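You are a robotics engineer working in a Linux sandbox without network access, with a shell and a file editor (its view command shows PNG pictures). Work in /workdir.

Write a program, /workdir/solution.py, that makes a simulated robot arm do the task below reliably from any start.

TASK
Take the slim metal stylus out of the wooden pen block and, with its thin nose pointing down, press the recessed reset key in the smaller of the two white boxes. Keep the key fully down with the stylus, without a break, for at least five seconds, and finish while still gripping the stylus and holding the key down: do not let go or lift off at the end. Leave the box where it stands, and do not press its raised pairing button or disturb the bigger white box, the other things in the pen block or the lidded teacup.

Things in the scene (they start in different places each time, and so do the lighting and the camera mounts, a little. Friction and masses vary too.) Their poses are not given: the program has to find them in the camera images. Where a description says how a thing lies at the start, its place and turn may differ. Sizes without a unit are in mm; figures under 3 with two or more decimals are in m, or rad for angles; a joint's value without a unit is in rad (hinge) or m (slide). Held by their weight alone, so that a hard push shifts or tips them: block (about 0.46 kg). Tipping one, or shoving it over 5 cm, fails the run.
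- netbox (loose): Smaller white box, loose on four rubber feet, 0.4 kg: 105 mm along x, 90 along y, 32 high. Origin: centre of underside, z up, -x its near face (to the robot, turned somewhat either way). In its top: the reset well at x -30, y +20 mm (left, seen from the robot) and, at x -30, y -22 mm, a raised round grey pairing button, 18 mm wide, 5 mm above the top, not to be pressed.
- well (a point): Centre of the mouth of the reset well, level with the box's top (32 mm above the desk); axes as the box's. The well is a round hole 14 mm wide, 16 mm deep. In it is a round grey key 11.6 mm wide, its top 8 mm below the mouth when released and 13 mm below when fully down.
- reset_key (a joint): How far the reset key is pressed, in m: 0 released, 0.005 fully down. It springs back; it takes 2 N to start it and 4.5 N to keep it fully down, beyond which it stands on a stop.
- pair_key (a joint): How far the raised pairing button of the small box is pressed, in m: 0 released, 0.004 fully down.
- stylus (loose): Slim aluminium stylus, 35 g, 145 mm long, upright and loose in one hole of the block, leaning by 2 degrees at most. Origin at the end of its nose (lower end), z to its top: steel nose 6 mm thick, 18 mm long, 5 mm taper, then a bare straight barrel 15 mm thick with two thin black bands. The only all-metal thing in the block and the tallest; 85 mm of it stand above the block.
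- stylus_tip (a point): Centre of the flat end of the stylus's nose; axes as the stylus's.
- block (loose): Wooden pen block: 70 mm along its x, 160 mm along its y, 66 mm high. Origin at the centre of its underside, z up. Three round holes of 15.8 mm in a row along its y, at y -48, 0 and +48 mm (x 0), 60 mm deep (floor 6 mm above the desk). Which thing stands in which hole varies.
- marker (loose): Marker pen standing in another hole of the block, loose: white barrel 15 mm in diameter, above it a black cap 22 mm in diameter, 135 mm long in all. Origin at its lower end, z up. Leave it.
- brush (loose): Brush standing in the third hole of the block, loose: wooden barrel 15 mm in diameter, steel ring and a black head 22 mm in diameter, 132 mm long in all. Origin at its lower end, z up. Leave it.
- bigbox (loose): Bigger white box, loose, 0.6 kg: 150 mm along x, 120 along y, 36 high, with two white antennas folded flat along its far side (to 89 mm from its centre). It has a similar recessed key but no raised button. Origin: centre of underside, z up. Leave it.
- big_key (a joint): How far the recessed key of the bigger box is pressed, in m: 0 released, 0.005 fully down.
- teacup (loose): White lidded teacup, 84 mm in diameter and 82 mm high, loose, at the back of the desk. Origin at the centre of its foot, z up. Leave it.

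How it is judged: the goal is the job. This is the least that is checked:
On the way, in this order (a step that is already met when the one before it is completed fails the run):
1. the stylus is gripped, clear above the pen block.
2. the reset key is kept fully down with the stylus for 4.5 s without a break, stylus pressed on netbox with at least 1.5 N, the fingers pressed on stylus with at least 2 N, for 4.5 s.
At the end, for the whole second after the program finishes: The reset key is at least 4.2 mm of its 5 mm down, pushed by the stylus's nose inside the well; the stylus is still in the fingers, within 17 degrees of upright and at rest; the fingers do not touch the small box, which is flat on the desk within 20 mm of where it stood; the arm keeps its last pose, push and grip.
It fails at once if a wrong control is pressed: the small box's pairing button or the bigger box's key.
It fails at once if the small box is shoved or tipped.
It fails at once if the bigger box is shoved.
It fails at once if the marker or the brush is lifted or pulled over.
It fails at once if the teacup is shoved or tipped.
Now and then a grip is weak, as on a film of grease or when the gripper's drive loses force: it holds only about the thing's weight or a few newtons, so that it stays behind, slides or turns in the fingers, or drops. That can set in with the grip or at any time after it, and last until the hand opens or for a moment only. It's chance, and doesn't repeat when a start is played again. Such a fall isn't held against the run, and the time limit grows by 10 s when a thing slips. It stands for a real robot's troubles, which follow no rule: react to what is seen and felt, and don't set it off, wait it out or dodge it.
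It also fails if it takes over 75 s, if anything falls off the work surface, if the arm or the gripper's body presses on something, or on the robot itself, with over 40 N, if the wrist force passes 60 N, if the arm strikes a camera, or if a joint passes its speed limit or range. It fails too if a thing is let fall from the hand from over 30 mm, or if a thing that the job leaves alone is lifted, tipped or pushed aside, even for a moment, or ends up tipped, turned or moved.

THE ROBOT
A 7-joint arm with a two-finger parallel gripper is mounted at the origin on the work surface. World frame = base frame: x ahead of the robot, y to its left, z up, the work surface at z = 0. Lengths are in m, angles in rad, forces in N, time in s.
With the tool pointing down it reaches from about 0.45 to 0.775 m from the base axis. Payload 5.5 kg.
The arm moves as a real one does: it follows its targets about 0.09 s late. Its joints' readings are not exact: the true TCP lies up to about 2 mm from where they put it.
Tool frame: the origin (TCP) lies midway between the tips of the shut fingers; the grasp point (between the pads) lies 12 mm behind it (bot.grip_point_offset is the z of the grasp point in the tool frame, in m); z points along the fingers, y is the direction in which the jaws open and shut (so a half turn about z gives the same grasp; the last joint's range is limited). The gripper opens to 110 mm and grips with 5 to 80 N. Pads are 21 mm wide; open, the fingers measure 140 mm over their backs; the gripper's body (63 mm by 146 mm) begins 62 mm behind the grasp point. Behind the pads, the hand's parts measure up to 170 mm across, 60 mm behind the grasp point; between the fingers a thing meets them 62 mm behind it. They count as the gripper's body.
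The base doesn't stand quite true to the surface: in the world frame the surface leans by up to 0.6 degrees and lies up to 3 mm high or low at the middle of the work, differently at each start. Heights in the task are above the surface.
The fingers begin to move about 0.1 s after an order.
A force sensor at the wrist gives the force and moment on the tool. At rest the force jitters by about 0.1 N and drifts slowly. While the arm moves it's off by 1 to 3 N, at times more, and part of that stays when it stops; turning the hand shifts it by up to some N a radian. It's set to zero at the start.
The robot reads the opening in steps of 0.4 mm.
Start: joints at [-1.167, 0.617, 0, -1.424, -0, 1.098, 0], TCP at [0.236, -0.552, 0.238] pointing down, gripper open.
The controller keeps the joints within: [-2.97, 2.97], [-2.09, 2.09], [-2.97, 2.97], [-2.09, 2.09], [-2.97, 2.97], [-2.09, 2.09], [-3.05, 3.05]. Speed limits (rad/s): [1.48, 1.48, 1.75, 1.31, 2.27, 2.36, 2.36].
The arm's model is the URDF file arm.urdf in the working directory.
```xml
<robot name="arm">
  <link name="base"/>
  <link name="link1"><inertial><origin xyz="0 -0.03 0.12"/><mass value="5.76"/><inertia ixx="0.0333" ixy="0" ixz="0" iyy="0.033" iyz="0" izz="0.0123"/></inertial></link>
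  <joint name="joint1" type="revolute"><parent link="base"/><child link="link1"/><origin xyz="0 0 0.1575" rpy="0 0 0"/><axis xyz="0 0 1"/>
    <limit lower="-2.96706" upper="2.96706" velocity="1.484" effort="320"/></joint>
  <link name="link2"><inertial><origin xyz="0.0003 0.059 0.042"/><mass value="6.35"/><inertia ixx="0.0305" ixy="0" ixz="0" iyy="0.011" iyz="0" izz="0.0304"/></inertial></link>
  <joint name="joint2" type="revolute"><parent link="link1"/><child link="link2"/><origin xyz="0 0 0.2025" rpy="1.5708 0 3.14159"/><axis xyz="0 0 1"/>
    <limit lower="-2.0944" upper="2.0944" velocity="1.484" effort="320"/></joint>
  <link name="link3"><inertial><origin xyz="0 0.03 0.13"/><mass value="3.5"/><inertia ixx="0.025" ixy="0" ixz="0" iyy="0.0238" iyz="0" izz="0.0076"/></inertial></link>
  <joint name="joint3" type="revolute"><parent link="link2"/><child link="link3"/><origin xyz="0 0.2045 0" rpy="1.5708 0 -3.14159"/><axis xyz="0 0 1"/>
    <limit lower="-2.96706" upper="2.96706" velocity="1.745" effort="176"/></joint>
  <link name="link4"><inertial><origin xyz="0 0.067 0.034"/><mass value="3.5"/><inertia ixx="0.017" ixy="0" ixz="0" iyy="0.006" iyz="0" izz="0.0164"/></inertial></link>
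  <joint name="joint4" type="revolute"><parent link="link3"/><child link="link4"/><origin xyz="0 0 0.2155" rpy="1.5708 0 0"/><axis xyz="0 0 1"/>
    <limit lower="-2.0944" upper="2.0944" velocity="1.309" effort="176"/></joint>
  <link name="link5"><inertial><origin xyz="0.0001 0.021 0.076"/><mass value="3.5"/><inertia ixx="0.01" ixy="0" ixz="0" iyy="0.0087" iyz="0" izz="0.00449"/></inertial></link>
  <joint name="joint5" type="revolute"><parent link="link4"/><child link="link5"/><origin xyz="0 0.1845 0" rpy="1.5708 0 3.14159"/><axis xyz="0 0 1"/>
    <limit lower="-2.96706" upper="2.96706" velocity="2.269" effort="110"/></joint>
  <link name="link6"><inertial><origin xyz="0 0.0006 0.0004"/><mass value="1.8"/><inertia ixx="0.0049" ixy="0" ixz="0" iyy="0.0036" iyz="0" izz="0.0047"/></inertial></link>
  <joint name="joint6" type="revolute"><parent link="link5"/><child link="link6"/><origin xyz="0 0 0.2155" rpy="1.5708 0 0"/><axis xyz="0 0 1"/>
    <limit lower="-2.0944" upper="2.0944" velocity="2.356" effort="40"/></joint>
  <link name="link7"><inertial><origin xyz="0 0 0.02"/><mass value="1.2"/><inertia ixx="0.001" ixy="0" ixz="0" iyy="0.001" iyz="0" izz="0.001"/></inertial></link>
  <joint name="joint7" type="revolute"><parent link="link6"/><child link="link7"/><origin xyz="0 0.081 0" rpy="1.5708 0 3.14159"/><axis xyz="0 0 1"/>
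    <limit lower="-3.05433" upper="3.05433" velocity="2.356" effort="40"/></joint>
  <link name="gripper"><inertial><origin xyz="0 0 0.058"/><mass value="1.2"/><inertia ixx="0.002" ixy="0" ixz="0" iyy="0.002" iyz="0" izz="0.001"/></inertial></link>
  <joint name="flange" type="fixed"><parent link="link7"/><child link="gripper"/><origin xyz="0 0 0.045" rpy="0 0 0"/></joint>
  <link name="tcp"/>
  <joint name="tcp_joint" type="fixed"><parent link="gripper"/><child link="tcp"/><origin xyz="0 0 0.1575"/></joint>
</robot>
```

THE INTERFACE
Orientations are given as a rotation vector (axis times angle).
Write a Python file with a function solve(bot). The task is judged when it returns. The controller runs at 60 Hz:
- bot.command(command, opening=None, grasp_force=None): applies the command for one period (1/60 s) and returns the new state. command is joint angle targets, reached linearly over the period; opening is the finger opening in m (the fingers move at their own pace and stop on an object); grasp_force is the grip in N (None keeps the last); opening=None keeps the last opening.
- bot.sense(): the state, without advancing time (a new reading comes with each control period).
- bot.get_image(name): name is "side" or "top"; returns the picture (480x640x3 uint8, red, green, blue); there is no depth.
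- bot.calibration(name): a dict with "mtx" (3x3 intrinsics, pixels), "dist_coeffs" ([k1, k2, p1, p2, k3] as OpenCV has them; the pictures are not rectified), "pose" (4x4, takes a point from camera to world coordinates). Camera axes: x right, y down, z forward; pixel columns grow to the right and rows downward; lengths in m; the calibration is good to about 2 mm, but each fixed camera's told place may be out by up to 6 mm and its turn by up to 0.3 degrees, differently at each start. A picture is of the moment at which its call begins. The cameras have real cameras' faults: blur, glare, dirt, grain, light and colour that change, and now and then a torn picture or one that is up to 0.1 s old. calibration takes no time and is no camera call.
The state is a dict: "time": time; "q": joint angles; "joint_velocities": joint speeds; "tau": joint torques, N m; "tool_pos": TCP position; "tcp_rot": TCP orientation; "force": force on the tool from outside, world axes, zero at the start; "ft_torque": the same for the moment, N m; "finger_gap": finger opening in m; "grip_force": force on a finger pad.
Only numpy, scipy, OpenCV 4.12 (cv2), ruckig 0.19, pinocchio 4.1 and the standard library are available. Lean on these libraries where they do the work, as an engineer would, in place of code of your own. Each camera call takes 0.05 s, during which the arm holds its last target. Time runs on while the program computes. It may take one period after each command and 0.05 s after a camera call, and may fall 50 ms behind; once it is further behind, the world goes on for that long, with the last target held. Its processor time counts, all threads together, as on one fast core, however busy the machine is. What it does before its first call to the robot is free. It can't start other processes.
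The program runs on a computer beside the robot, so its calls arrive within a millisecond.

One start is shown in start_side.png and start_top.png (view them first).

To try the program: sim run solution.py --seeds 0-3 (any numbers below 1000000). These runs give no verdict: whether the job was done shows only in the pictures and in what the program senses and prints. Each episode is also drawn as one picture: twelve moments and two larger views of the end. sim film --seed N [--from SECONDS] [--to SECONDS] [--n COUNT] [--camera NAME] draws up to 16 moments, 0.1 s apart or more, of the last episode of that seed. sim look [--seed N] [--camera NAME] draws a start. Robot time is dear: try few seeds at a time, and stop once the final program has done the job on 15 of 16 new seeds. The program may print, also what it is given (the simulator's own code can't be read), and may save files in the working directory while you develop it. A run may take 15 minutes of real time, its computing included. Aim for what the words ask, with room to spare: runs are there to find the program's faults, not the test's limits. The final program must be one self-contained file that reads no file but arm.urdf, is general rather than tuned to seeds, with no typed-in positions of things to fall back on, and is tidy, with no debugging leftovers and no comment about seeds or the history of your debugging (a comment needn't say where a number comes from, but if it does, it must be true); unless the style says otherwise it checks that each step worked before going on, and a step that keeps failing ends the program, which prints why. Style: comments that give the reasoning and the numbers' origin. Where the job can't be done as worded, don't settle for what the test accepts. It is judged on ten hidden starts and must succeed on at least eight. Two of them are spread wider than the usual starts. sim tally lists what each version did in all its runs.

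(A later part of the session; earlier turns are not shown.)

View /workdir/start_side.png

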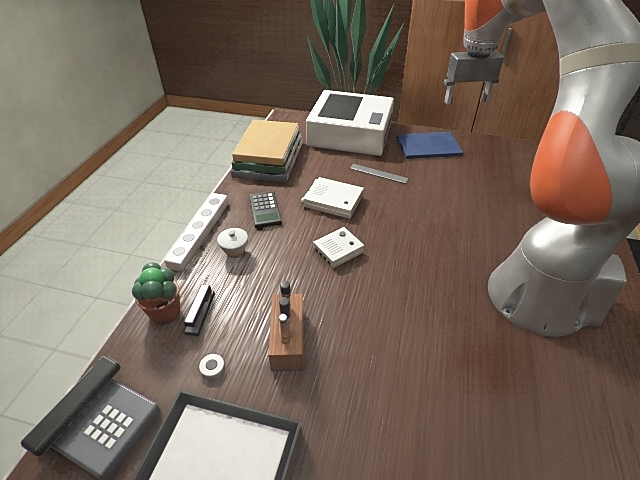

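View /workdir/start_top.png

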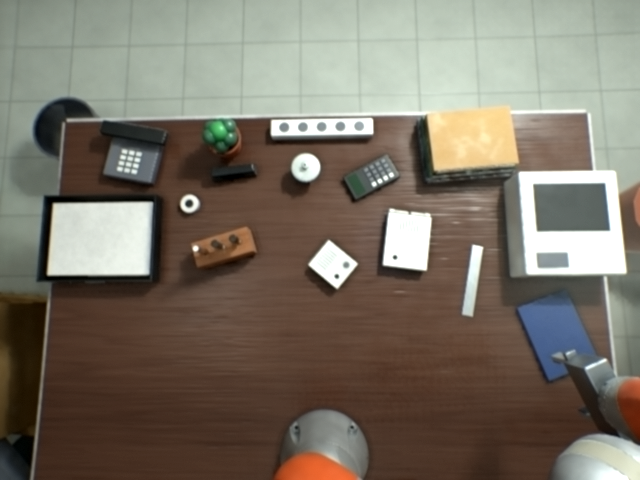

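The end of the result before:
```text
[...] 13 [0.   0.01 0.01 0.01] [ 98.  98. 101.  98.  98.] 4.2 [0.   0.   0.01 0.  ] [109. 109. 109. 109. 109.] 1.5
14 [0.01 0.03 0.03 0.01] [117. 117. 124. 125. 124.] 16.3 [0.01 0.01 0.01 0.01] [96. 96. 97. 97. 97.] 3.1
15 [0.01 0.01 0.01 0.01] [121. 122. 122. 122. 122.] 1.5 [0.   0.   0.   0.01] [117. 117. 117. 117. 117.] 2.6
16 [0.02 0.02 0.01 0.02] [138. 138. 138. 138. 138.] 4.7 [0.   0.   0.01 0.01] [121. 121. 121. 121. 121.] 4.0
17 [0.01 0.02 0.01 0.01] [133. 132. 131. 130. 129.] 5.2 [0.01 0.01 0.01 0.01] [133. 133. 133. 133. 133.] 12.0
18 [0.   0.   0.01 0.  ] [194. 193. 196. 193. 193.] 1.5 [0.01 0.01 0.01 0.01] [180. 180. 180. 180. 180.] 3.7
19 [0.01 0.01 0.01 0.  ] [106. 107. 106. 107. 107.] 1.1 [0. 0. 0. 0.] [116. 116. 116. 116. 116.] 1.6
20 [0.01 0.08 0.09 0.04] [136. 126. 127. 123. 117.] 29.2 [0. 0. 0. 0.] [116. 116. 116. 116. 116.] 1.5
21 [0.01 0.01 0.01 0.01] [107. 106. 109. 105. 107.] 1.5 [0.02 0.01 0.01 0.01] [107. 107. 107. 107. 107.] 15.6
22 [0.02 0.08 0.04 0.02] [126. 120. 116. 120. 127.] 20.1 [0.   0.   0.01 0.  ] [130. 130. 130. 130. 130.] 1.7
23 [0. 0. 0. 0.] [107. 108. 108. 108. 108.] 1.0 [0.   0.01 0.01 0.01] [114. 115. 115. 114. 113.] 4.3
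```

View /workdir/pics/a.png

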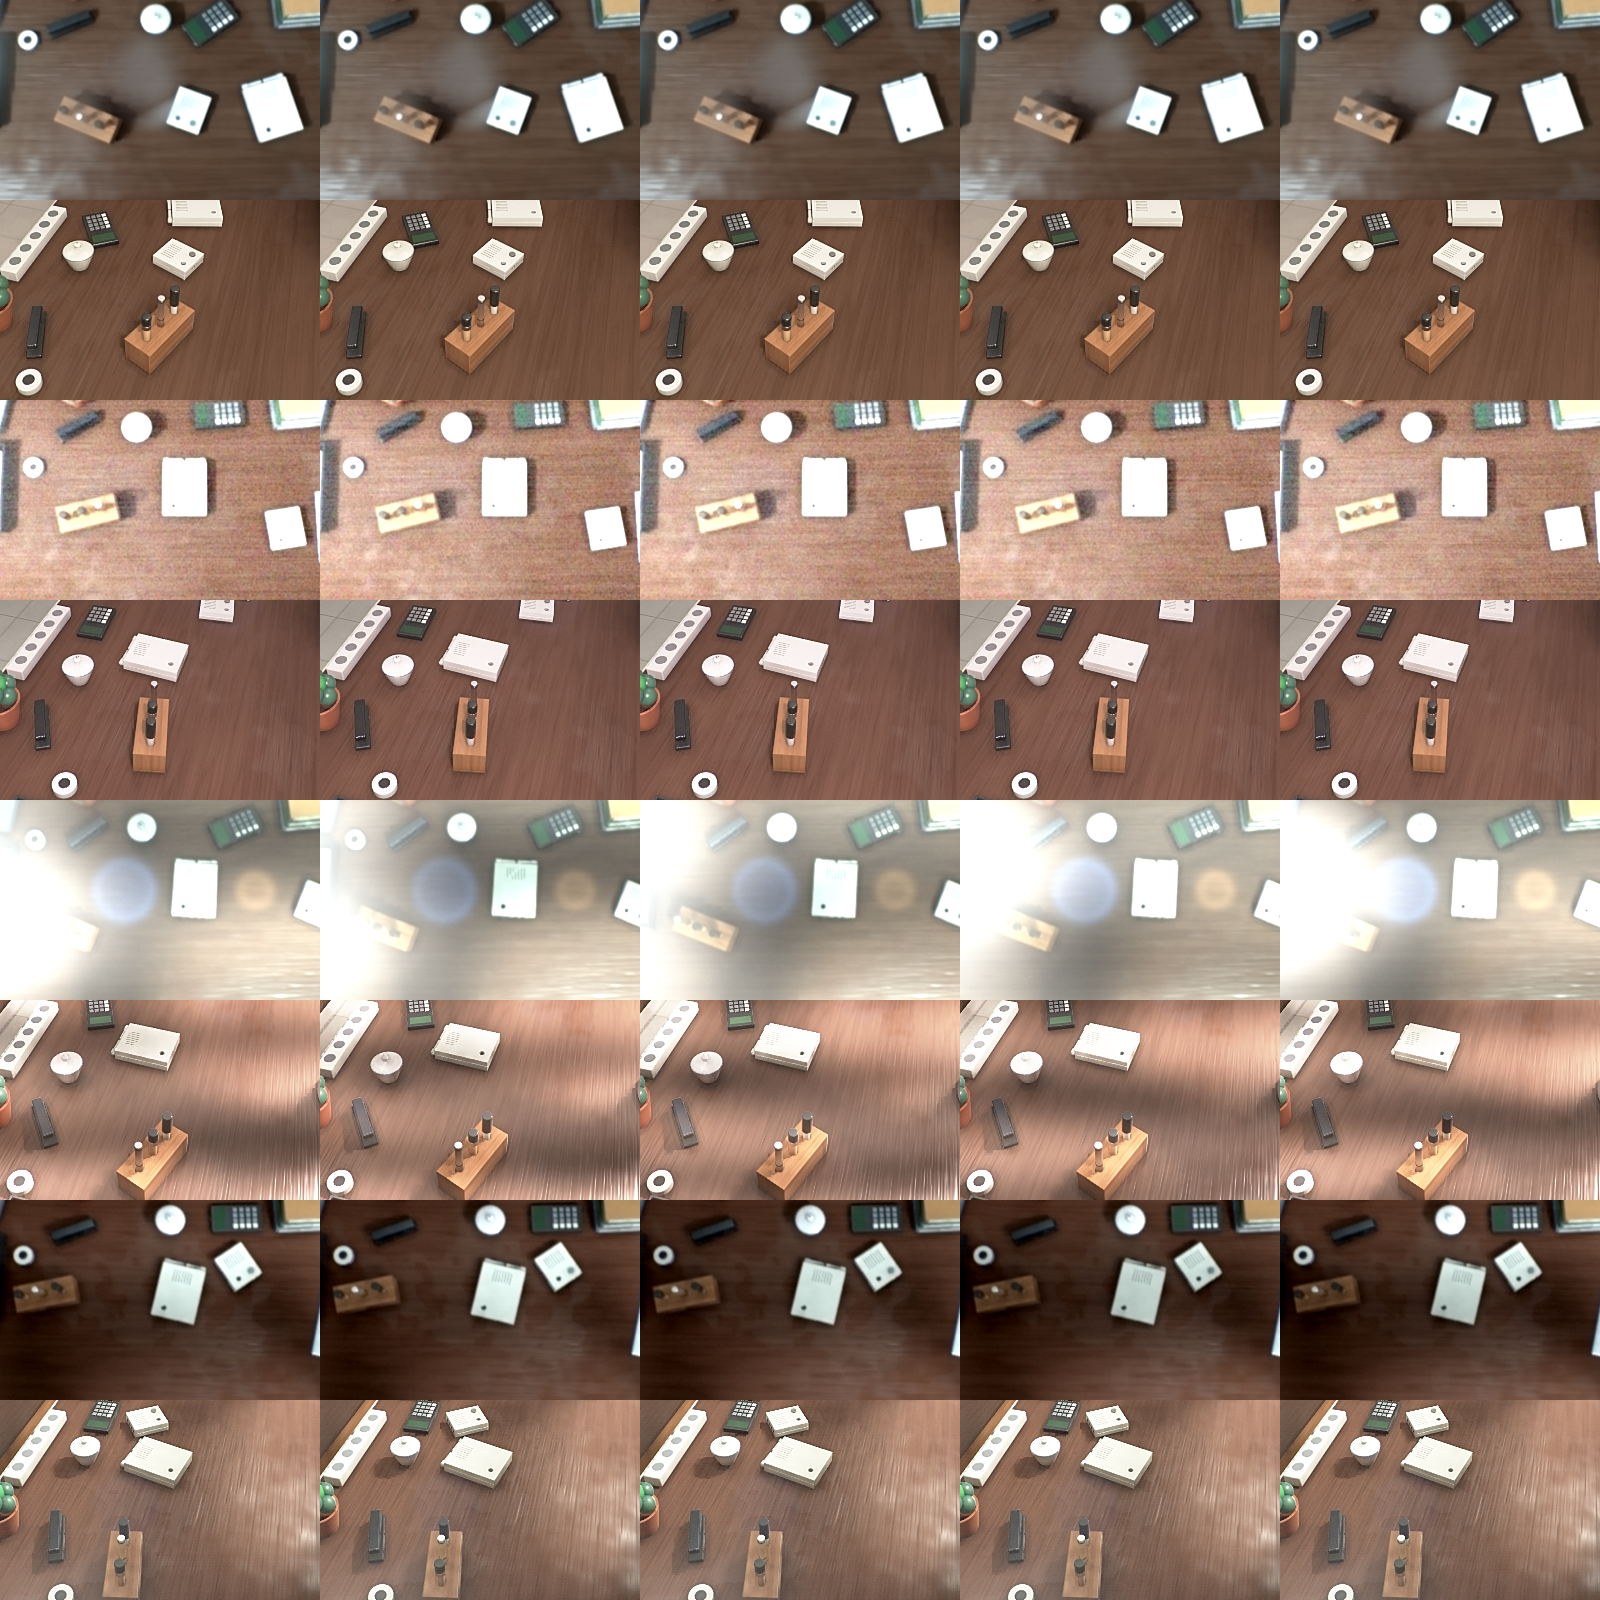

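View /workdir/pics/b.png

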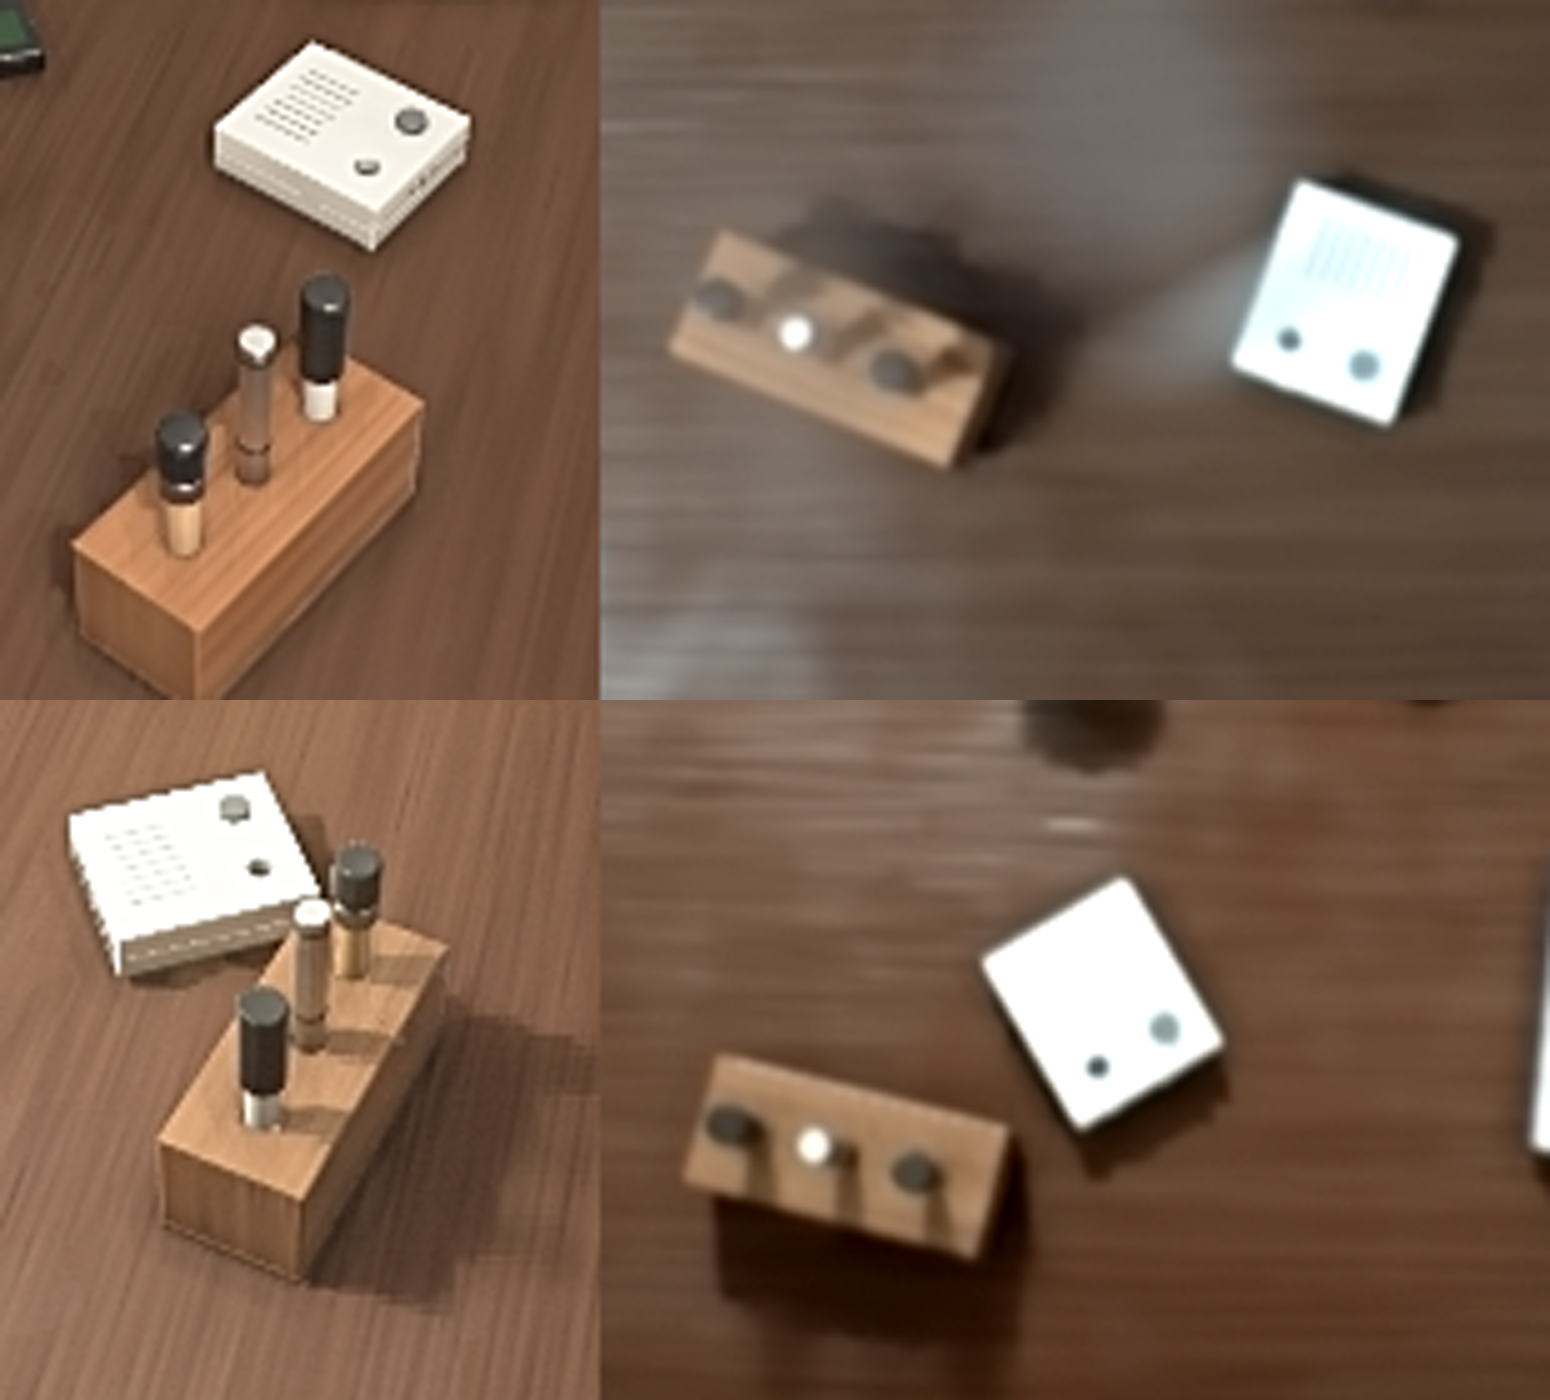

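```bash
cd /workdir; cat > vis.py <<'E'
import numpy as np, cv2
BOX=np.array([.105,.090,.032]); BLOCK=np.array([.070,.160,.066])
WELL=np.array([-.030,.020,.032]); BUTTON=np.array([-.030,-.022,.036])
HOLES=(-.048,0.,.048); STYLUS_TOP=.151; CAP_Z=.133

class View:
    def __init__(s,cal,frames):
        K=np.array(cal['mtx'],float); pose=np.array(cal['pose'],float)
        s.centre=pose[:3,3]; s.K=K; s.R=pose[:3,:3]
        K2=K.copy(); K2[:2]*=2; K2[:2,2]+=.5
        s.P=(K2@np.linalg.inv(pose)[:3]).astype('f4')
        s.maps=cv2.initUndistortRectifyMap(K,np.array(cal['dist_coeffs']),None,K2,(1280,960),cv2.CV_32FC1)
        s.set(frames)
    def set(s,frames):
        st=np.sort(np.array(frames),axis=0)
        im=st[1:len(frames)//2+1].mean(0,dtype='f4')
        s.sharp=cv2.remap(im,*s.maps,cv2.INTER_CUBIC)
        s.fine=cv2.GaussianBlur(s.sharp,(0,0),1.2)
        s.coarse=cv2.GaussianBlur(s.sharp,(0,0),2.2)
    def project(s,p):
        p=np.asarray(p,'f4')
        return cv2.perspectiveTransform(p.reshape(-1,1,3),s.P).reshape(p.shape[:-1]+(2,))
    def sample(s,im,p):
        uv=s.project(p)
        return cv2.remap(im,uv.reshape(len(uv),-1,2),None,cv2.INTER_LINEAR,borderMode=cv2.BORDER_REPLICATE).reshape(uv.shape[:-1]+(3,))

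def place(poses,pts):
    pts=np.asarray(pts,'f4'); f=pts.reshape(-1,3); poses=np.asarray(poses,'f4')
    c,s=np.cos(poses[:,2:]),np.sin(poses[:,2:])
    o=np.empty((len(poses),len(f),3),'f4')
    o[...,0]=poses[:,:1]+c*f[:,0]-s*f[:,1]; o[...,1]=poses[:,1:2]+s*f[:,0]+c*f[:,1]; o[...,2]=f[:,2]
    return o.reshape((len(poses),)+pts.shape)
NORM=np.array([[1,0,0],[0,1,0],[-1,0,0],[0,-1,0]],'f4')
def soft(x,k): return x/(np.abs(x)+k)
def avg(a,axis): return np.moveaxis(a,axis,-1)@np.full(a.shape[axis],1/a.shape[axis],'f4')
def rim(size,z,d,n):
    t=np.linspace(-.42,.42,n)[:,None]
    return np.array([[nr*size/2+np.roll(NORM,-1,0)[i]*size*t+sg*d*nr+[0,0,z] for sg in(-1,1)] for i,nr in enumerate(NORM)])
def facing(v,poses,size):
    mid=place(poses,NORM*size/2); n=place(poses*[0,0,1],NORM)
    return np.einsum('ijk,ijk->ij',n,v.centre-mid)/v.centre[2]
def ring(c,r,n=6):
    a=np.arange(n)*2*np.pi/n
    return np.array(c)+r*np.c_[np.cos(a),np.sin(a),0*a]
def box_score(v,poses,fine):
    im,d,n=(v.fine,.003,12) if fine else (v.coarse,.006,3)
    p=place(poses,rim(BOX,BOX[2],d,n))
    p[facing(v,poses,BOX)>0,...,2]=.003
    c=v.sample(im,p); w=np.minimum(c[...,1],c[...,2])
    e=avg(soft(w[:,:,0]-w[:,:,1],80 if fine else 25),-1)
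    g=avg(v.sample(im,place(poses,[np.vstack([q,ring(q,r,4)]) for q,r in((WELL-[0,0,.002],.012),(BUTTON,.015))])),-1)
    dots=soft(avg(g[...,1:],-1)-g[...,0],40)
    return .5*avg(e,1)+.25*e.min(1)+.25*avg(dots,1)
def pens(v,poses,im):
    t=avg(v.sample(im,place(poses,[[[0,y,STYLUS_TOP],[0,y,CAP_Z],[.024,y,BLOCK[2]],[-.024,y,BLOCK[2]]] for y in HOLES])),-1)
    top,cap=t[...,0],t[...,1]; wood=avg(avg(t[...,2:],-1),-1)[:,None]
    a,b=np.roll(cap,1,1),np.roll(cap,2,1)
    return .5*soft(top-np.maximum(a,b),60)+.25*(soft(wood-a,30)+soft(wood-b,30))
def block_score(v,poses,fine):
    im,d,n=(v.fine,.0025,12) if fine else (v.coarse,.006,3)
    c=v.sample(im,place(poses,[rim(BLOCK,z,d,n) for z in(BLOCK[2],0)]))
    c=avg(c,-2)
    df=c[...,0,:]-c[...,1,:]
    e=soft(np.sqrt(avg(df*df,-1)),25)
    w=np.clip(facing(v,poses,BLOCK)*2,0,.5)
    e=e[:,0]*(1-w)+e[:,1]*w
    ins=c[:,0,:,0]
    warm=avg(soft(ins[...,0]-ins[...,2],15),-1)
    return .4*avg(e,1)+.15*e.min(1)+.3*pens(v,poses,im).max(1)+.15*warm
def grid(*ax): return np.stack(np.meshgrid(*ax,indexing='ij'),-1).reshape(-1,len(ax))
def refine(v,score,pose):
    for step,n,fine in((.003,5,False),(.0015,2,True),(.0005,2,True)):
        r=np.arange(-n,n+1)*step
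        c=pose+grid(r,r,np.arange(-2,3)*step*12)
        sc=score(v,c,fine); pose=c[sc.argmax()]
    return pose,sc.max()
def find(views,score,yaws):
    xy=grid(np.arange(.25,.85,.007),np.arange(-.56,.56,.007)); r=np.hypot(*xy.T); xy=xy[(r>.38)&(r<.85)]
    cands=[]
    for v in views:
        sc=np.array([score(v,np.c_[xy,np.full(len(xy),a)],False) for a in yaws])
        best,ya=sc.max(0),yaws[sc.argmax(0)]
        for _ in range(4):
            i=best.argmax(); cands.append(refine(v,score,np.r_[xy[i],ya[i]])[0]); best[np.hypot(*(xy-xy[i]).T)<.025]=-9
    res=[[refine(v,score,c) for v in views] for c in cands]
    res.sort(key=lambda r:-sum(x[1] for x in r))
    return res
E
cat > tv.py <<'E'
from vis import *
import pickle,time
cv2.setNumThreads(1)
np.set_printoptions(precision=2,suppress=True,linewidth=200)
tiles=[];D=[]
for s in range(24):
    d=pickle.load(open(f'data/s{s}.pkl','rb'))
    t=time.process_time()
    V=[View(d['cal'][n],d['img'][n]) for n in('top','side')]
    row=[];dd=[]
    for nm,sc,size,yaws in(('box',box_score,BOX,np.radians(np.arange(-70,71,10))),('blk',block_score,BLOCK,np.radians(np.arange(-90,90,7.5)))):
        res=find(V,sc,yaws); r=res[0]
        sec=[sum(x[1] for x in q) for q in res if np.hypot(*(q[0][0]-r[0][0])[:2])>.02 and np.hypot(*(q[1][0]-r[1][0])[:2])>.02][:1]
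        df=(r[0][0]-r[1][0])*[1e3,1e3,57.3];dd+=list(df)
        print(s,nm,r[0][0]*[1,1,57.3],'diff',df,np.array([r[0][1],r[1][1]]),np.array(sec),*([pens(v,x[0][None],v.fine)[0] for v,x in zip(V,r)] if nm=='blk' else []),round(time.process_time()-t,1))
        for v,(p,_) in zip(V,r):
            c=v.project(np.r_[p[:2],size[2]]); h=90 if nm=='blk' else 60;k=200/(2*h)
            M=np.array([[k,0,100-k*c[0]],[0,k,100-k*c[1]]]);im=cv2.warpAffine(v.sharp,M,(200,200)).clip(0,255).astype('u1')
            pts=[[a*size[0]/2,b*size[1]/2,z] for z in(0,size[2]) for a in(-1,1) for b in(-1,1)]+([WELL,BUTTON] if nm=='box' else [[0,HOLES[pens(v,p[None],v.fine).argmax()],.151]])
            for u in v.project(place(p[None],pts))[0]: cv2.circle(im,tuple(((M@np.r_[u,1])*16).astype(int)),24,(0,255,0),-1,cv2.LINE_AA,4)
            row.append(im)
    tiles.append(np.hstack(row));D.append(dd)
print(np.mean(D,0),np.std(D,0))
for j in(0,1):cv2.imwrite(f'pics/d{j}.png',np.vstack([np.hstack(tiles[i:i+2]) for i in range(12*j,12*j+12,2)])[...,::-1])
E
OPENBLAS_NUM_THREADS=1 python3 tv.py
```

View /workdir/pics/d0.png

```text
0 box [  0.53  -0.05 -20.35] diff [ 7.5  -1.5   0.34] [0.62 0.63] [0.5] 2.8
0 blk [  0.5    0.23 -22.16] diff [8.5 4.  0. ] [0.61 0.6 ] [0.84] [-0.4   0.67 -0.38] [0.29 0.57 0.03] 5.0
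1 box [  0.58  -0.23 -11.38] diff [-2.   7.5  0. ] [0.63 0.53] [0.47] 2.5
1 blk [ 0.5   0.15 20.1 ] diff [-4.5  7.   0. ] [0.68 0.59] [0.85] [-0.35 -0.35  0.71] [0.67 0.54 0.61] 4.9
2 box [ 0.62  0.01 28.28] diff [ 0.   -6.    1.03] [0.67 0.64] [0.49] 0.8
2 blk [  0.52   0.3  -19.06] diff [ 0.   -3.5   0.69] [0.6  0.61] [0.96] [-0.44 -0.36  0.66] [0.37 0.38 0.63] 2.4
3 box [ 0.55 -0.24 31.03] diff [ 1.   -3.    0.34] [0.65 0.53] [0.49] 0.9
3 blk [0.53 0.13 4.13] diff [-1.   -5.   -1.38] [0.65 0.58] [0.89] [ 0.71 -0.4  -0.39] [0.55 0.64 0.47] 3.2
4 box [  0.46  -0.25 -29.31] diff [-7.   -2.   -1.03] [0.66 0.5 ] [0.46] 0.8
4 blk [  0.48   0.27 -19.41] diff [-1.5   0.5   0.69] [0.67 0.63] [0.99] [-0.37  0.75 -0.38] [0.14 0.64 0.3 ] 2.5
5 box [ 0.64 -0.1  -3.78] diff [-1.5  -2.5   0.69] [0.59 0.58] [0.49] 0.7
5 blk [  0.46   0.29 -11.28] diff [ 0.5   2.   -1.38] [0.61 0.68] [0.93] [ 0.56 -0.33 -0.26] [0.67 0.55 0.24] 2.4
6 box [ 0.65 -0.12 -8.28] diff [-2.    1.5   0.69] [0.66 0.51] [0.45] 0.7
6 blk [ 0.61  0.18 -5.09] diff [-8.   -0.5   0.69] [0.65 0.56] [0.92] [ 0.69 -0.38 -0.37] [0.5  0.33 0.13] 2.5
7 box [ 0.53  0.06 32.41] diff [-3.   -0.5   0.34] [0.66 0.55] [0.49] 0.7
7 blk [  0.44   0.19 -12.59] diff [-4.   -3.   -0.34] [0.68 0.63] [0.97] [-0.41  0.71 -0.42] [0.39 0.59 0.19] 2.7
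8 box [ 0.65 -0.19 34.82] diff [6.   6.   1.38] [0.63 0.52] [0.51] 0.8
8 blk [ 0.55  0.34 12.94] diff [ 5.    5.5  -0.69] [0.56 0.58] [1.06] [-0.43  0.64 -0.43] [0.24 0.61 0.35] 3.1
9 box [ 0.47 -0.31  6.91] diff [  3.   -16.    -1.03] [0.41 0.57] [0.44] 1.0
9 blk [ 0.53  0.24 11.22] diff [ 7.   -9.   -1.72] [0.63 0.66] [1.03] [ 0.58 -0.2  -0.17] [0.68 0.26 0.32] 3.0
10 box [  0.59  -0.08 -17.25] diff [ 2.   -8.5  -0.34] [0.64 0.57] [0.42] 0.8
10 blk [  0.47   0.19 -16.03] diff [ 1.   -3.5  -0.69] [0.74 0.6 ] [1.] [-0.36 -0.36  0.74] [0.24 0.4  0.6 ] 2.7
11 box [  0.53  -0.38 -24.5 ] diff [-13.5    0.    -0.34] [0.54 0.52] [0.46] 0.9
11 blk [ 0.78  0.1  63.44] diff [ 3.5  -8.5   2.06] [0.43 0.46] [0.88] [-0.33 -0.33  0.63] [ 0.7  -0.25 -0.27] 2.5
12 box [ 0.48 -0.11 27.6 ] diff [-2.    6.    2.06] [0.64 0.34] [0.52] 0.9
12 blk [  0.41   0.27 -14.31] diff [-2.   -6.5  -0.34] [0.59 0.48] [0.95] [-0.45  0.66 -0.44] [0.66 0.68 0.51] 2.6
13 box [ 0.46 -0.2  -8.97] diff [ 3.    3.5  -1.38] [0.63 0.55] [0.49] 0.7
13 blk [0.5  0.17 0.69] diff [6.5  6.5  0.34] [0.55 0.59] [0.87] [-0.48  0.6  -0.41] [0.63 0.6  0.45] 2.8
14 box [ 0.44 -0.1  12.75] diff [-5.    5.    2.41] [0.65 0.5 ] [0.52] 0.8
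14 blk [ 0.62  0.27 17.06] diff [-2.5 -2.   0. ] [0.55 0.49] [0.93] [-0.34 -0.32  0.62] [0.59 0.36 0.64] 2.4
15 box [ 0.53 -0.24  0.69] diff [ 5.   -8.   -0.34] [0.63 0.52] [0.48] 0.7
15 blk [  0.46   0.13 -20.44] diff [ 6.5  -6.5  -3.78] [0.67 0.54] [1.] [-0.41  0.69 -0.41] [0.68 0.56 0.29] 2.3
16 box [  0.49  -0.38 -21.03] diff [-13.5   7.5   0. ] [0.56 0.44] [0.46] 0.7
16 blk [ 0.62  0.32 -7.16] diff [-3.    0.5  -4.13] [0.62 0.53] [1.05] [-0.31  0.71 -0.32] [0.4  0.61 0.19] 2.5
17 box [ 0.59 -0.04 -9.66] diff [-7.5  12.5   0.34] [0.66 0.59] [0.43] 0.9
17 blk [ 0.49  0.24 -5.78] diff [-6.5  12.5  -0.34] [0.64 0.57] [0.95] [-0.41 -0.39  0.68] [0.39 0.36 0.6 ] 3.0
18 box [ 0.46 -0.13 -5.53] diff [ 0. -6.  0.] [0.62 0.52] [0.47] 0.8
18 blk [  0.43   0.29 -19.47] diff [ 2.5 -3.5  0. ] [0.64 0.64] [0.92] [-0.25  0.71 -0.24] [0.38 0.63 0.33] 2.4
19 box [ 0.46 -0.14  1.72] diff [-3.5   5.5   0.69] [0.67 0.51] [0.54] 0.7
19 blk [  0.59   0.34 -19.81] diff [-5.    6.   -0.34] [0.64 0.58] [0.91] [-0.36  0.72 -0.37] [0.52 0.66 0.17] 2.5
20 box [  0.52  -0.35 -19.66] diff [-7.   -0.5  -0.34] [0.61 0.48] [0.49] 0.7
20 blk [0.42 0.27 1.38] diff [-5.  -2.5  0. ] [0.53 0.53] [0.96] [ 0.55 -0.41 -0.37] [0.54 0.35 0.36] 2.4
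21 box [ 0.58 -0.06 38.28] diff [11.5  2.5  0. ] [0.65 0.49] [0.51] 0.7
21 blk [  0.58   0.18 -19.41] diff [11.5   6.   -0.69] [0.68 0.58] [0.96] [-0.37  0.73 -0.38] [0.27 0.65 0.53] 2.7
22 box [ 0.61  0.04 -7.59] diff [ 2.   -3.    0.69] [0.66 0.53] [0.49] 1.0
22 blk [0.51 0.24 6.47] diff [ 1.5  -2.5  -0.34] [0.62 0.63] [0.87] [-0.42 -0.43  0.66] [0.38 0.19 0.64] 3.3
23 box [ 0.55 -0.13 22.75] diff [ 2. -1.  0.] [0.64 0.53] [0.52] 0.7
23 blk [  0.53   0.28 -18.1 ] diff [ 7.5  -2.5  -3.78] [0.61 0.57] [1.05] [-0.43  0.67 -0.42] [0.63 0.7  0.42] 2.3
[-1.02 -0.04  0.26  0.77 -0.35 -0.64] [5.9  6.17 0.87 5.17 5.4  1.45]
```

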